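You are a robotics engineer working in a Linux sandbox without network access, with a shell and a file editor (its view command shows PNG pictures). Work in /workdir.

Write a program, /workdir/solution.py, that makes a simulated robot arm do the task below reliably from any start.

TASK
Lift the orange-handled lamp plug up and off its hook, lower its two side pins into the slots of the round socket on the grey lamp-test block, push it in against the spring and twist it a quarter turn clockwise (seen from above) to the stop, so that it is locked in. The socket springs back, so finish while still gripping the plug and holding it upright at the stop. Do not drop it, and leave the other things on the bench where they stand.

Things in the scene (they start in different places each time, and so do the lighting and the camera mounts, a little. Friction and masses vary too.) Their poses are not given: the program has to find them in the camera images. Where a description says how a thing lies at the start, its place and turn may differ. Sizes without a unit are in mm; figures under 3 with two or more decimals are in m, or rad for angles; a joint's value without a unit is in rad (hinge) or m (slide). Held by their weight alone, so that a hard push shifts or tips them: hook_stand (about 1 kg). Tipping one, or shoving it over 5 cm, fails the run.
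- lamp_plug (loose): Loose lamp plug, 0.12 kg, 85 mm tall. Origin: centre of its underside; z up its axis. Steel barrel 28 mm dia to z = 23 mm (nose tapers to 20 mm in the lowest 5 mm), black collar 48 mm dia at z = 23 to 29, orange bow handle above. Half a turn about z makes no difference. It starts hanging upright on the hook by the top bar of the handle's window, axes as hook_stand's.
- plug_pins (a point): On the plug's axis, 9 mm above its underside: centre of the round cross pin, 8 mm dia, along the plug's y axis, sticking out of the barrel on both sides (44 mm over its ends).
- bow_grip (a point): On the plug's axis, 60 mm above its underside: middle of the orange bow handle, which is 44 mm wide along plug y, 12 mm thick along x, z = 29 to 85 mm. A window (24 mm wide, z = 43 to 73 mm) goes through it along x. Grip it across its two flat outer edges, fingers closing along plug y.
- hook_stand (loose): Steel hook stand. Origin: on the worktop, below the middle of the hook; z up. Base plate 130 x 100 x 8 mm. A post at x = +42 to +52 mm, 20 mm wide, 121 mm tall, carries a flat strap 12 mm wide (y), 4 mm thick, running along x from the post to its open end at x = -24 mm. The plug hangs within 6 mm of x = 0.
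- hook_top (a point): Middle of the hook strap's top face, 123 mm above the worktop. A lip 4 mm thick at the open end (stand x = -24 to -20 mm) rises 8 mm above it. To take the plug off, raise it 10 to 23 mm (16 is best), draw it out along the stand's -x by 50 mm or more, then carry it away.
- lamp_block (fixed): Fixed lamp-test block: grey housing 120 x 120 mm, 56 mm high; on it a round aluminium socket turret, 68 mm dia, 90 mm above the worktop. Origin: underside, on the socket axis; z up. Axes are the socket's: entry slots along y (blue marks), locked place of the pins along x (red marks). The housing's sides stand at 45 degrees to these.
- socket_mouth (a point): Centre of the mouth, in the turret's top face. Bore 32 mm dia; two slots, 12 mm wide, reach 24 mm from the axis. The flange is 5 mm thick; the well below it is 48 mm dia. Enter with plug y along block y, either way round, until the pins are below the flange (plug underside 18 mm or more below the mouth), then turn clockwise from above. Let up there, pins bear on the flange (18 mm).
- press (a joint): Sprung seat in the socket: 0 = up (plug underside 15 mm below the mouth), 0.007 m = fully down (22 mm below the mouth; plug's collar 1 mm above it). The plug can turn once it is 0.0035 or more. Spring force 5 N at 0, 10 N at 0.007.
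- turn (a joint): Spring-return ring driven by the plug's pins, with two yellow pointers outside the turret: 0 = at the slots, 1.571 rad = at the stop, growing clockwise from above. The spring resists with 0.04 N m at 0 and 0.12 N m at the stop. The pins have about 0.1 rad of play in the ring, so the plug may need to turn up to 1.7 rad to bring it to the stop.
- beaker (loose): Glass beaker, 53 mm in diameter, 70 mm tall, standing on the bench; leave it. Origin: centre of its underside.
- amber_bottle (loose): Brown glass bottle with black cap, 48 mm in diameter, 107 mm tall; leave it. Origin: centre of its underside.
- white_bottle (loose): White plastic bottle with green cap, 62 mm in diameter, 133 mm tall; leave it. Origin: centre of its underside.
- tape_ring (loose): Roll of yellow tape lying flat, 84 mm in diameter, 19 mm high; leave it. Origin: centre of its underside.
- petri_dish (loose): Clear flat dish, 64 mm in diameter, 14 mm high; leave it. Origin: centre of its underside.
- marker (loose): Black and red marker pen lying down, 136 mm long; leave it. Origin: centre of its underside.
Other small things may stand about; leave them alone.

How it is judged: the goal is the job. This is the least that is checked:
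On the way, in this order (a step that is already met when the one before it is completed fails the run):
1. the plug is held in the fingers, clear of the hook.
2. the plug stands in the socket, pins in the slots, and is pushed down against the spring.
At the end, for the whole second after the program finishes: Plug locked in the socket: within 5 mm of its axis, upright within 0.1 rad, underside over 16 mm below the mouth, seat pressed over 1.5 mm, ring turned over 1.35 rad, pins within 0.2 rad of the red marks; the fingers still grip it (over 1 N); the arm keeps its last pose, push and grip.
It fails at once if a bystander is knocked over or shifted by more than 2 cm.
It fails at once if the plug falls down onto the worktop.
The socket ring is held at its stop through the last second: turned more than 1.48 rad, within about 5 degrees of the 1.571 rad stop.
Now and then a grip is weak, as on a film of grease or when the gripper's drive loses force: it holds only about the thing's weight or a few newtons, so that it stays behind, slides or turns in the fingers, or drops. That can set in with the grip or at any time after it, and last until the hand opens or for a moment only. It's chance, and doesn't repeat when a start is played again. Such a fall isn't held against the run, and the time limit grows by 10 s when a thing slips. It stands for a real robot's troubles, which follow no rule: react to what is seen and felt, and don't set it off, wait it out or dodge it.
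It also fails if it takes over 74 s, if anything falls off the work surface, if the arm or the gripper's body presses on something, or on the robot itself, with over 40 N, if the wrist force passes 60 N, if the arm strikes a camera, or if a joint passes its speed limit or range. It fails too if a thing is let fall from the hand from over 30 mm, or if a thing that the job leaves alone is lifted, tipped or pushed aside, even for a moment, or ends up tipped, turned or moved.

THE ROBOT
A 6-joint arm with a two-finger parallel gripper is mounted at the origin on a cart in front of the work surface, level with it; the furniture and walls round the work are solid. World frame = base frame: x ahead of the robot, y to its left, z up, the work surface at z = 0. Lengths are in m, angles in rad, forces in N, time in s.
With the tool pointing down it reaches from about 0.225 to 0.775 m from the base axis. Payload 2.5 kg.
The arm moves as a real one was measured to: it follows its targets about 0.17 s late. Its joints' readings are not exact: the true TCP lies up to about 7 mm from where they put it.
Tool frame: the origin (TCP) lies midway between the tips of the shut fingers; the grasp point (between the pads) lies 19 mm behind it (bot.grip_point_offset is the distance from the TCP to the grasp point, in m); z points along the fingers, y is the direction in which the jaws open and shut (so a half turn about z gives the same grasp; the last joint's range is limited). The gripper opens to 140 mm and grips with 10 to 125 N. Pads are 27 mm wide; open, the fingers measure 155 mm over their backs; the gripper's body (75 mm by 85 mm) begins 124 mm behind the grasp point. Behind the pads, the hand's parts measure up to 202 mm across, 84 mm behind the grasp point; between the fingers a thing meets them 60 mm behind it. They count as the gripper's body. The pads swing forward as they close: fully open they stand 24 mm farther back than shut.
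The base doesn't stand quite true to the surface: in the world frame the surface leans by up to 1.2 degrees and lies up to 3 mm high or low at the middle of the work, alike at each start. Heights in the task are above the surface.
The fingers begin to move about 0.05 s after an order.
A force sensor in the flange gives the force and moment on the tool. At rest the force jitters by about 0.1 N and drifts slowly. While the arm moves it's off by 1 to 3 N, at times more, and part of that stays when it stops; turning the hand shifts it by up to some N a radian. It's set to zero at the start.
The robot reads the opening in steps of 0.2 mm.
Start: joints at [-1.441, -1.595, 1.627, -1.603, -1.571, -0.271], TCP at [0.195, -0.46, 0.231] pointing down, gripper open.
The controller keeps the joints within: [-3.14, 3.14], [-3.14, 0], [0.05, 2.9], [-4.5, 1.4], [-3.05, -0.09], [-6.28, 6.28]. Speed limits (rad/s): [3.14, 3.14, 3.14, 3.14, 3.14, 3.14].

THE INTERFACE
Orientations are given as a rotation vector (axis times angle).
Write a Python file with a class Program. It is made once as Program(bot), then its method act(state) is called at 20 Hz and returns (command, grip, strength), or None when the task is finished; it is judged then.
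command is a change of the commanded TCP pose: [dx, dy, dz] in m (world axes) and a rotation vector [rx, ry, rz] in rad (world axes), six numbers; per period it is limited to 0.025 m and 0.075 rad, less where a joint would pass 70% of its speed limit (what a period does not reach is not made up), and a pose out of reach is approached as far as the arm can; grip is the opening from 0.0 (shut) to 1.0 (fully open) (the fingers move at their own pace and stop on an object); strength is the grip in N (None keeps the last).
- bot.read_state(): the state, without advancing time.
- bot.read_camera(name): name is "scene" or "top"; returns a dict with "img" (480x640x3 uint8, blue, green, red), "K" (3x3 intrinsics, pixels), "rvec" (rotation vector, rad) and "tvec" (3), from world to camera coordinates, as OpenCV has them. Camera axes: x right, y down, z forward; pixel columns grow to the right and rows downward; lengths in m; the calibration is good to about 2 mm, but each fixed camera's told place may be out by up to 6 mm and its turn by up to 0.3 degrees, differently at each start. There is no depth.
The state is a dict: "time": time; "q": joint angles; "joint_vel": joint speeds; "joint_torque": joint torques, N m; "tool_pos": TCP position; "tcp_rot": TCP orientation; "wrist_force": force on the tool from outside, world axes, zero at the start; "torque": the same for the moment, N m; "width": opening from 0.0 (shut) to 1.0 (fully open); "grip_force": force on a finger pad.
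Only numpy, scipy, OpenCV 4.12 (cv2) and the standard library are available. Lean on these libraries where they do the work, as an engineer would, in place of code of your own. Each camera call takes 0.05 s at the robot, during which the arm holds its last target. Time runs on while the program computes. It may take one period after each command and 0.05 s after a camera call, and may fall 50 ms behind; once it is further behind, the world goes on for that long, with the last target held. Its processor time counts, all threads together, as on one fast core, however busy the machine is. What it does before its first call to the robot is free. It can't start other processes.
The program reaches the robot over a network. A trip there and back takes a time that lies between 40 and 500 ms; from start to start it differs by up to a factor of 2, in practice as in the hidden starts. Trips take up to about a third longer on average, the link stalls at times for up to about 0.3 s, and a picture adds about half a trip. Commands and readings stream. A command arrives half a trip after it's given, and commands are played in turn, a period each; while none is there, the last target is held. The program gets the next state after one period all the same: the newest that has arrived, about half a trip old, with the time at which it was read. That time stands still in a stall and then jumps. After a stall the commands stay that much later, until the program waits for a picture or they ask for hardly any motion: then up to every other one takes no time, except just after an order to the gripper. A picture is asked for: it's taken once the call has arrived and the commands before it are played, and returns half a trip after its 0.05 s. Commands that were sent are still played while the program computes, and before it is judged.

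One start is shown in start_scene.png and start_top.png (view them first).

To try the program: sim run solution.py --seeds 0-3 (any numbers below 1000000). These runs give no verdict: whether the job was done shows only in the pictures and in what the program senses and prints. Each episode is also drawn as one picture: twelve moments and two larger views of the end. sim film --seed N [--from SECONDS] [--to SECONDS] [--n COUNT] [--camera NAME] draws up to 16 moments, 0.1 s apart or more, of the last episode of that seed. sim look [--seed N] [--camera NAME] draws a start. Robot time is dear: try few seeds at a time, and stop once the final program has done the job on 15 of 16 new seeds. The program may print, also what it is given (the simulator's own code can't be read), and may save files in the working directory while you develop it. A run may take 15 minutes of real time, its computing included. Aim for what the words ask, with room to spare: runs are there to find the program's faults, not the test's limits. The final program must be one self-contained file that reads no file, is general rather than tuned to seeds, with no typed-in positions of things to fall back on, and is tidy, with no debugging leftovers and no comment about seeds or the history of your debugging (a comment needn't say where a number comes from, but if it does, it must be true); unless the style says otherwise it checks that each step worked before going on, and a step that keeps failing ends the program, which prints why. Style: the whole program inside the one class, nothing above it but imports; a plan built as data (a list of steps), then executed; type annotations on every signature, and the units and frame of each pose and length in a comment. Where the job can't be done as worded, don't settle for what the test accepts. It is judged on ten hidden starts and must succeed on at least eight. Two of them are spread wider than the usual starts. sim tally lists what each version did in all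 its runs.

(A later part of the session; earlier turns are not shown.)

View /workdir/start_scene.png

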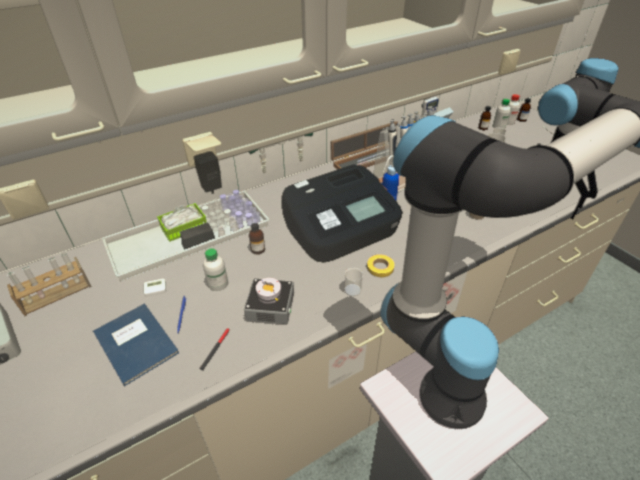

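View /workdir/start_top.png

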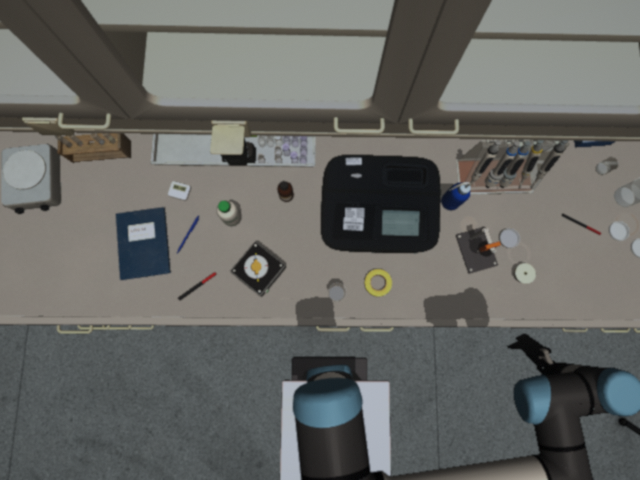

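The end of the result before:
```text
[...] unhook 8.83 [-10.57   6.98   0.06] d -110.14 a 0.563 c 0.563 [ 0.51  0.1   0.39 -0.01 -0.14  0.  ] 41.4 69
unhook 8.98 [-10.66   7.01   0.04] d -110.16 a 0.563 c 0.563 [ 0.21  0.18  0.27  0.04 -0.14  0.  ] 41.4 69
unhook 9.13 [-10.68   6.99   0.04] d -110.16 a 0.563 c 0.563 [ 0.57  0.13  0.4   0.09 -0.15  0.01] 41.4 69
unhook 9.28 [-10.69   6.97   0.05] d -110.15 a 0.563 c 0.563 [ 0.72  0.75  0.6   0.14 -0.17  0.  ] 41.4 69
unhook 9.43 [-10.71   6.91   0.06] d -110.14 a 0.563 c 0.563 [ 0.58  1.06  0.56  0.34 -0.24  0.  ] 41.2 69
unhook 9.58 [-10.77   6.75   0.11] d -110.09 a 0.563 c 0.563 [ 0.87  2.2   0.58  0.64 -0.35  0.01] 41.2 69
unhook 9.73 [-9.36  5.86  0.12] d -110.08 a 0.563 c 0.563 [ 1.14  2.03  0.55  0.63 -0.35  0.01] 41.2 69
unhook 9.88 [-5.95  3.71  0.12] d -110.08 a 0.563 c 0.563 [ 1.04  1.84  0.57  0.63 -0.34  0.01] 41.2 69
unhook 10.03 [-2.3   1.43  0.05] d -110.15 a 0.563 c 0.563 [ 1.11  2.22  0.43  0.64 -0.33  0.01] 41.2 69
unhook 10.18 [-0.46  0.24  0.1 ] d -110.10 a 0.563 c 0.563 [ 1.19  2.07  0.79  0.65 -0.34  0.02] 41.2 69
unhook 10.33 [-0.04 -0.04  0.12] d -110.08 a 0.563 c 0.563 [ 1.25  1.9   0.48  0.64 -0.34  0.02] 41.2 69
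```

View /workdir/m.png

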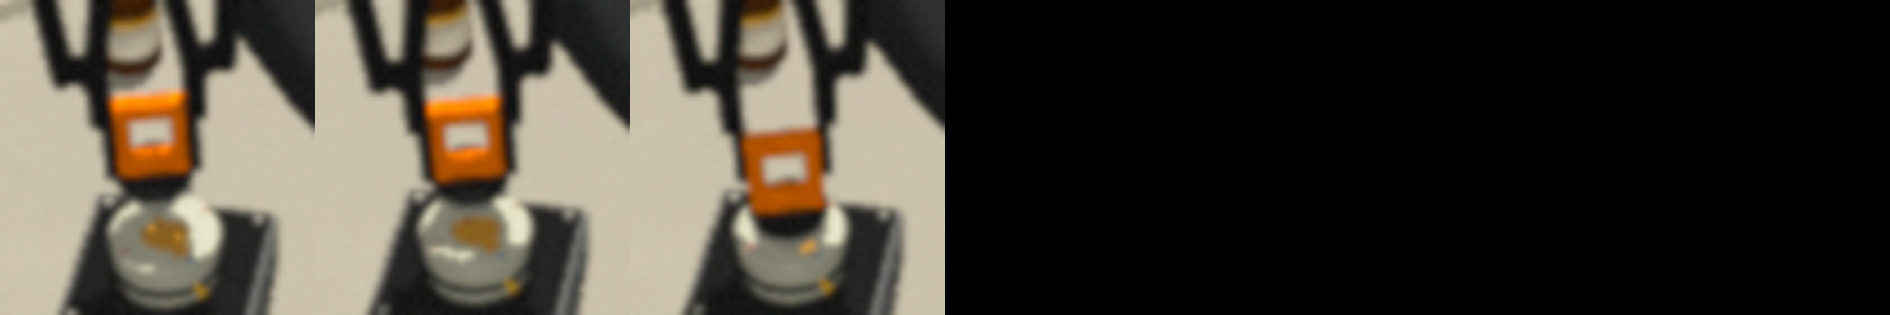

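```bash
cd /workdir; python3 -c "
import cv2,numpy as np,pickle,sys
sys.path.insert(0,'dev'); from rect import *
ims=[cv2.resize(np.clip(cv2.imread(f'looks/top_{s}.png')[315:405,490:580]*1.8,0,255).astype('u1'),None,fx=3.3,fy=3.3,interpolation=cv2.INTER_CUBIC) for s in range(24)]
cv2.imwrite('m.png',np.vstack([np.hstack(ims[i*6:i*6+6]) for i in range(4)]))
log,pics=pickle.load(open('data/explore.pkl','rb'))
cv2.imwrite('m2.png',cv2.resize(np.clip(np.hstack([pics[0][1]['img'][280:480,440:640],pics[1][1]['img'][170:370,420:620]])*1.8,0,255).astype('u1'),None,fx=4.5,fy=4.5,interpolation=cv2.INTER_CUBIC))
"
```

View /workdir/m.png

View /workdir/m2.png

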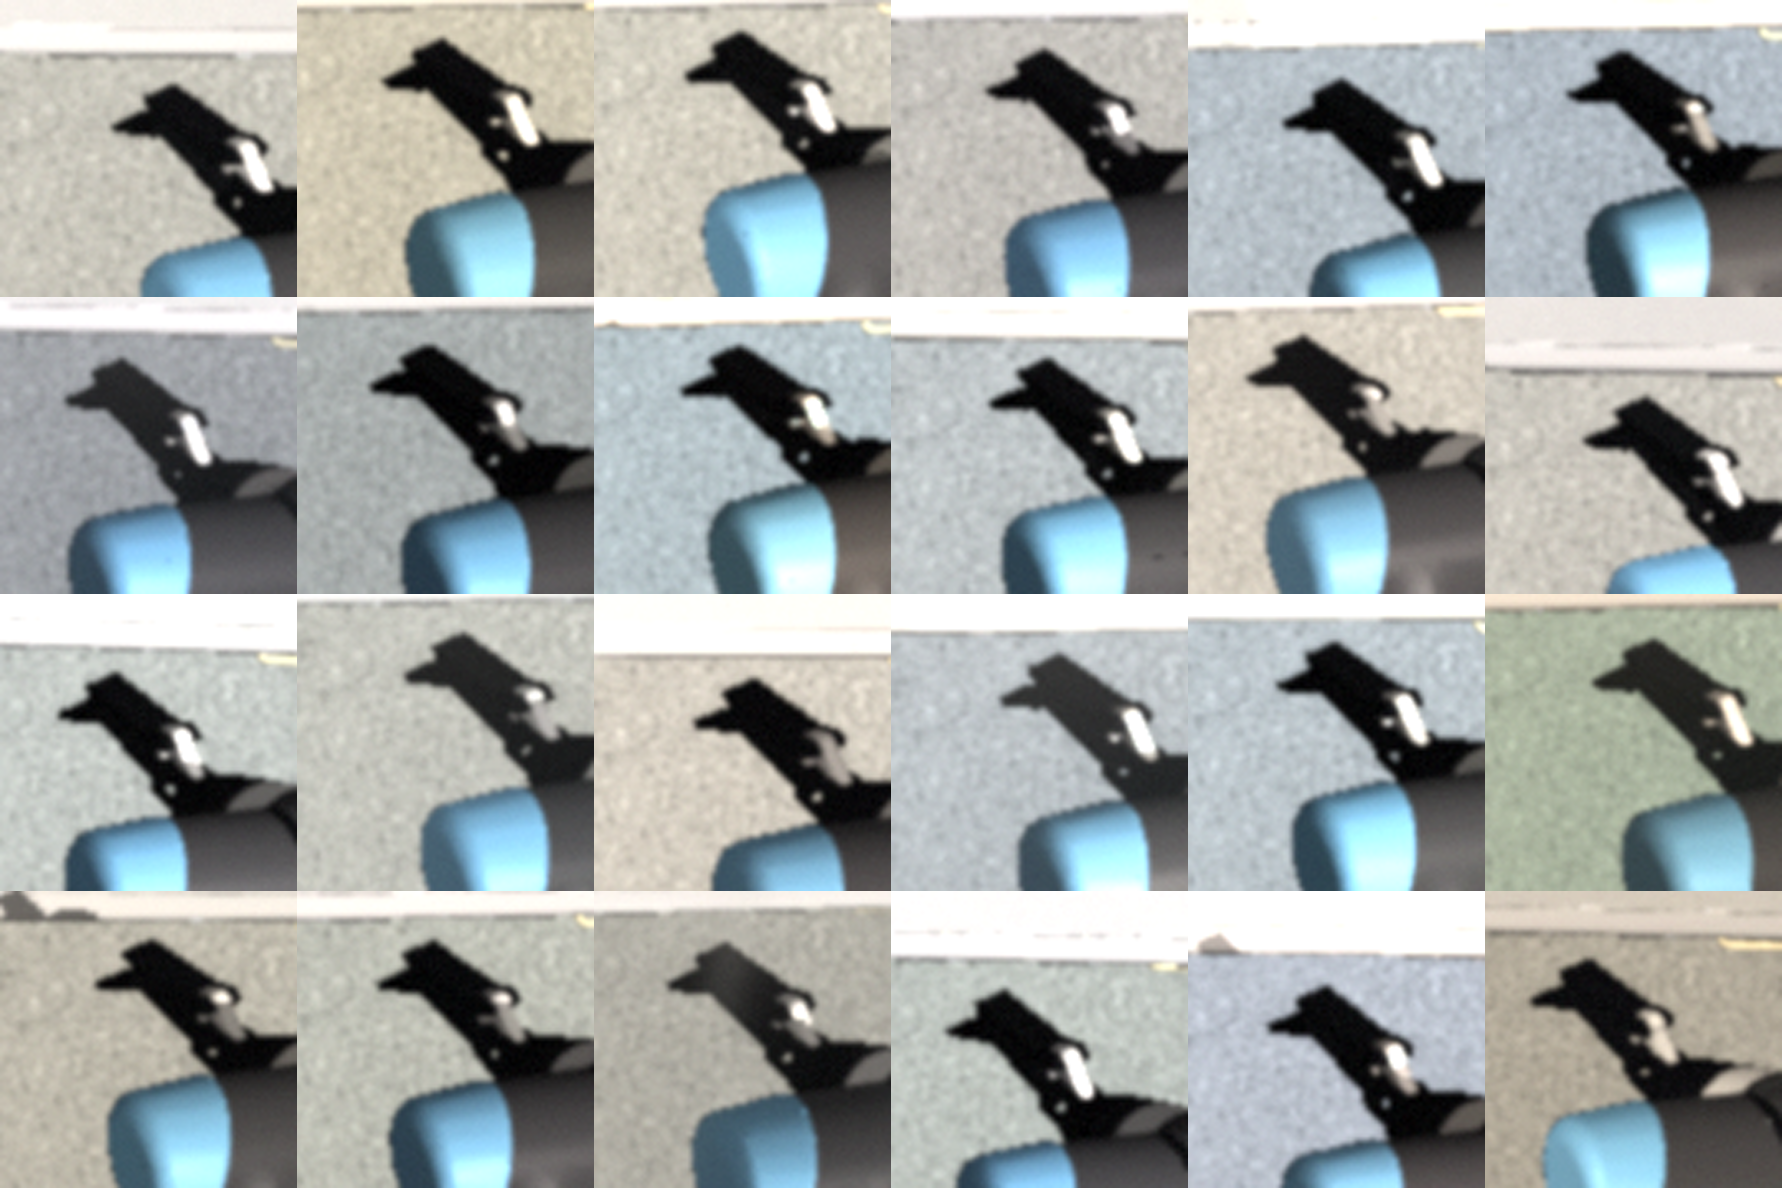

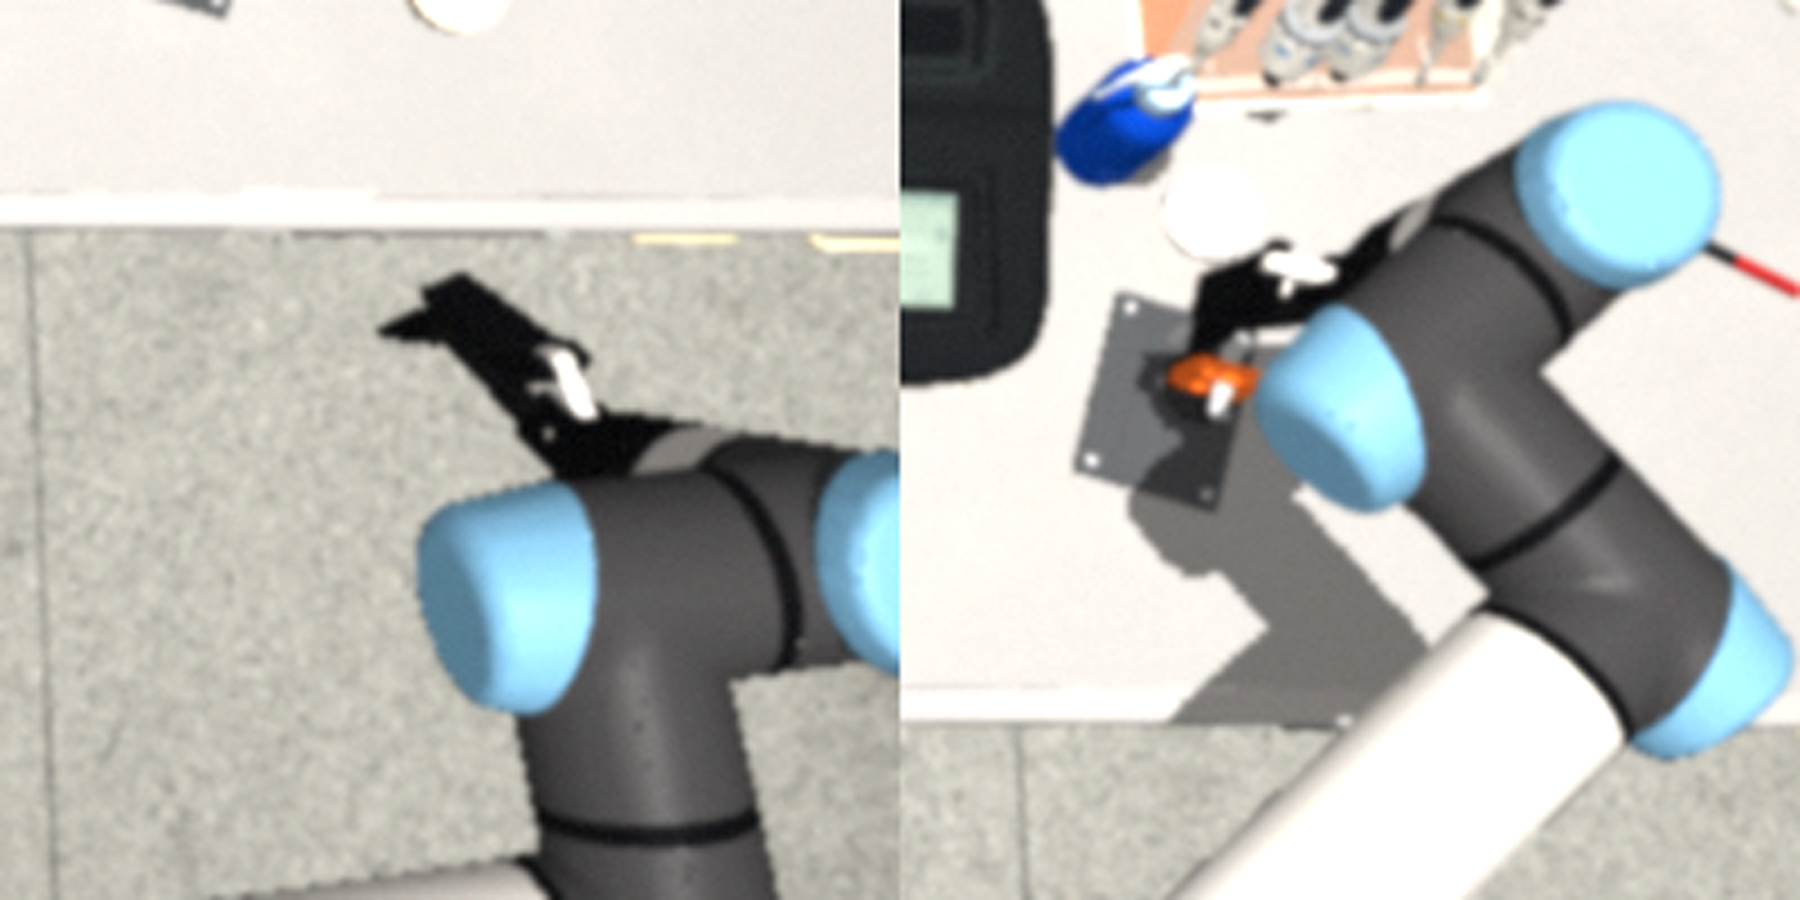

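```bash
cd /workdir; cat > dev/fing.py <<'E'
import sys; sys.path.insert(0,'dev')
from off import *
from scipy.optimize import minimize
def fr(w0,a0,b0,z0,w1,a1,b1,z1):
    return p.Part('black','black',np.array([[sx*w,y,z] for w,a,bb,z in((w0,a0,b0,z0),(w1,a1,b1,z1)) for sx,y in((-1,a),(1,a),(1,bb),(-1,bb))])/1e3)
V=[]
for i in range(2):
    d=pickle.load(open(f'data/grab_{i}.pkl','rb')); V.append((d['top'][0],d['st']))
T=[]
for view,st in V:
    p.state=st; yaw=p.heading(); tcp=st['tool_pos']
    def m(x):
        t,w,a,bb,z,w1,a1,b1=x[2:]
        return p.placed([fr(w,a,bb,z,w1,a1,b1,z+35),fr(13.5,70,70+t,24,13.5,70,70+t,89)],tcp+[x[0],x[1],0],yaw)
    x=np.array([0,0,7.5,14,70,100,95,18,45,85.])
    sc,x=p.match(view,m,np.r_[x],0.3,0) if 0 else (0,x)
    mm=lambda q:m(np.r_[q[:2]-tcp[:2],x[2:]])
    sc,q=p.match(view,mm,tcp[:2],tcp[2]+.05,8); print(yaw,sc,q-tcp[:2]); x[:2]=q-tcp[:2]
    c=p.project(view,m(x)[1].corners).mean(0).astype(int)-[14,18]
    im=cv2.resize(np.clip(view['img'][c[1]:c[1]+40,c[0]:c[0]+44]*2.,0,255).astype('u1'),None,fx=20,fy=20,interpolation=cv2.INTER_CUBIC)
    for part in m(x):
        uv=np.int32((p.project(view,part.corners)-c+.5)*20); cv2.polylines(im,[cv2.convexHull(uv)],1,(0,255,0)); cv2.polylines(im,[uv[:4]],1,(0,0,255))
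    T.append(im)
cv2.imwrite('m.png',np.hstack(T))
E
python3 dev/fing.py
```

View /workdir/m.png

```text
-1.169987999990595 0.8630396127700806 [ 0.0022 -0.0002]
-1.1699999999741668 0.8546434640884399 [-0.0043  0.0097]
```

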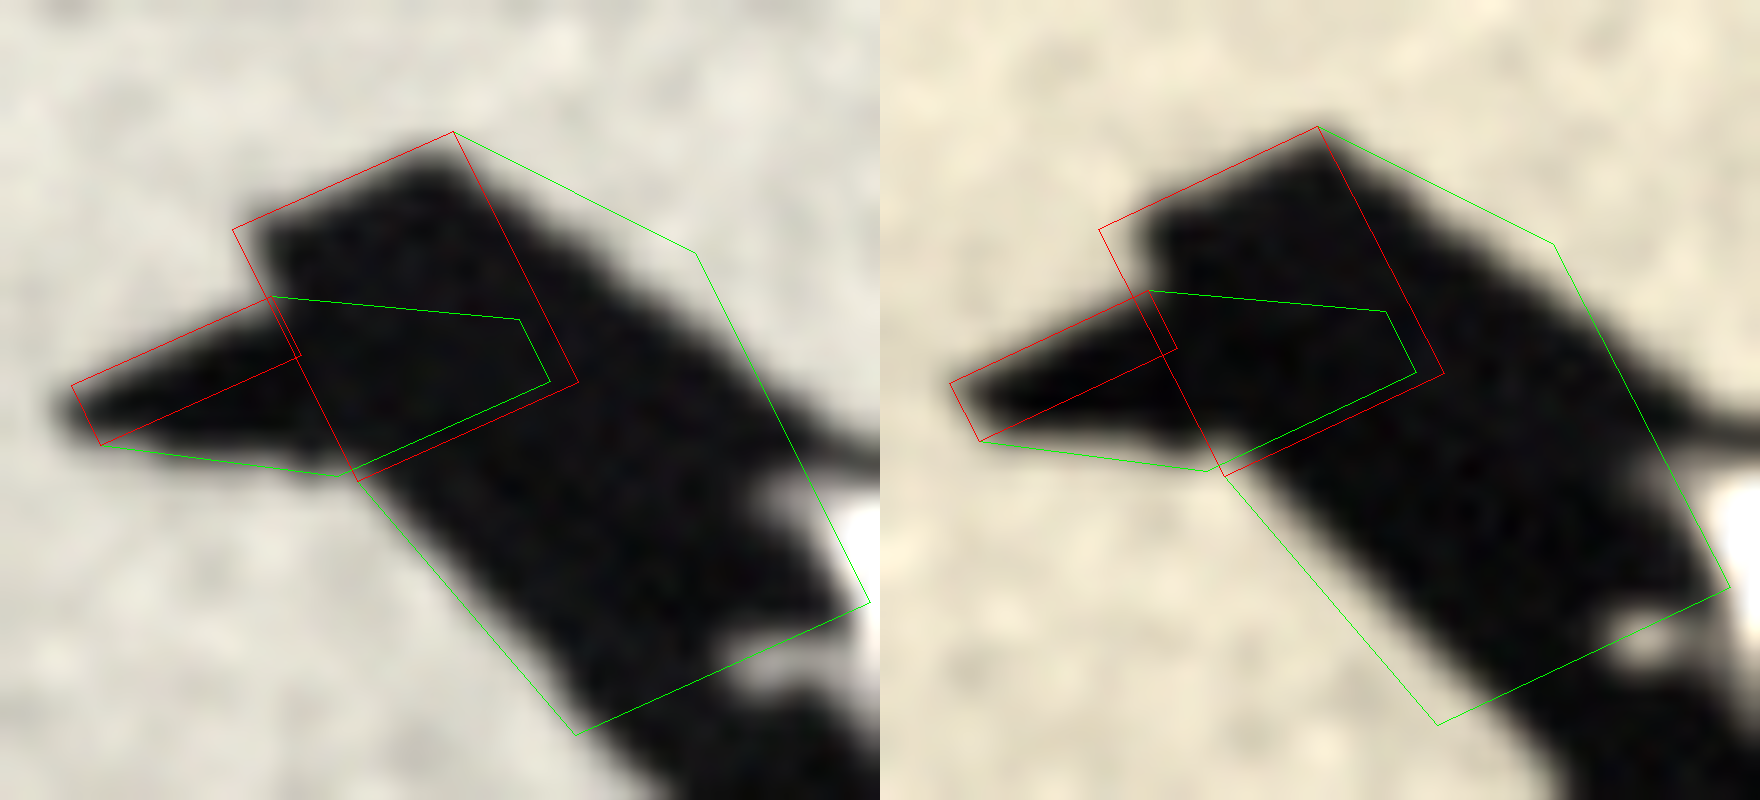

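```bash
cd /workdir; cat >> dev/fing.py <<'E'
for view,st in V:
    tcp=st['tool_pos']
    def m(x):
        t,a,bb,z,a1,b1=x[2:]
        return p.placed([fr(13.5,a,bb,z,13.5,a1,b1,z+30),fr(13.5,a,bb,z,13.5,a,bb,z+1),fr(13.5,70,70+t,24,13.5,70,70+t,89)],tcp+[x[0],x[1],0],yaw)
    x=np.array([0,0,7,70,98,96,45,80.]); mm=lambda q:m(np.r_[q[:2]-tcp[:2],x[2:]]); x[:2]=p.match(view,mm,tcp[:2],tcp[2]+.05,8)[1]-tcp[:2]
    for k in range(3): x,q=p.fit(view,m,x,[.001,.001,1,1,1,2,2,2],skip=1)
    print(x,q)
E
python3 dev/fing.py
```

```text
-1.169987999990595 0.8630396127700806 [ 0.0022 -0.0002]
-1.1699999999741668 0.8546434640884399 [-0.0043  0.0097]
[ 0.0026  0.0022  5.6144 71.1682 98.3891 98.984  53.6745 77.15  ] 0.9855747366949804
[-0.0026  0.0099  5.7375 73.2719 98.0431 98.4679 46.0301 77.4329] 0.9894338294704906
```

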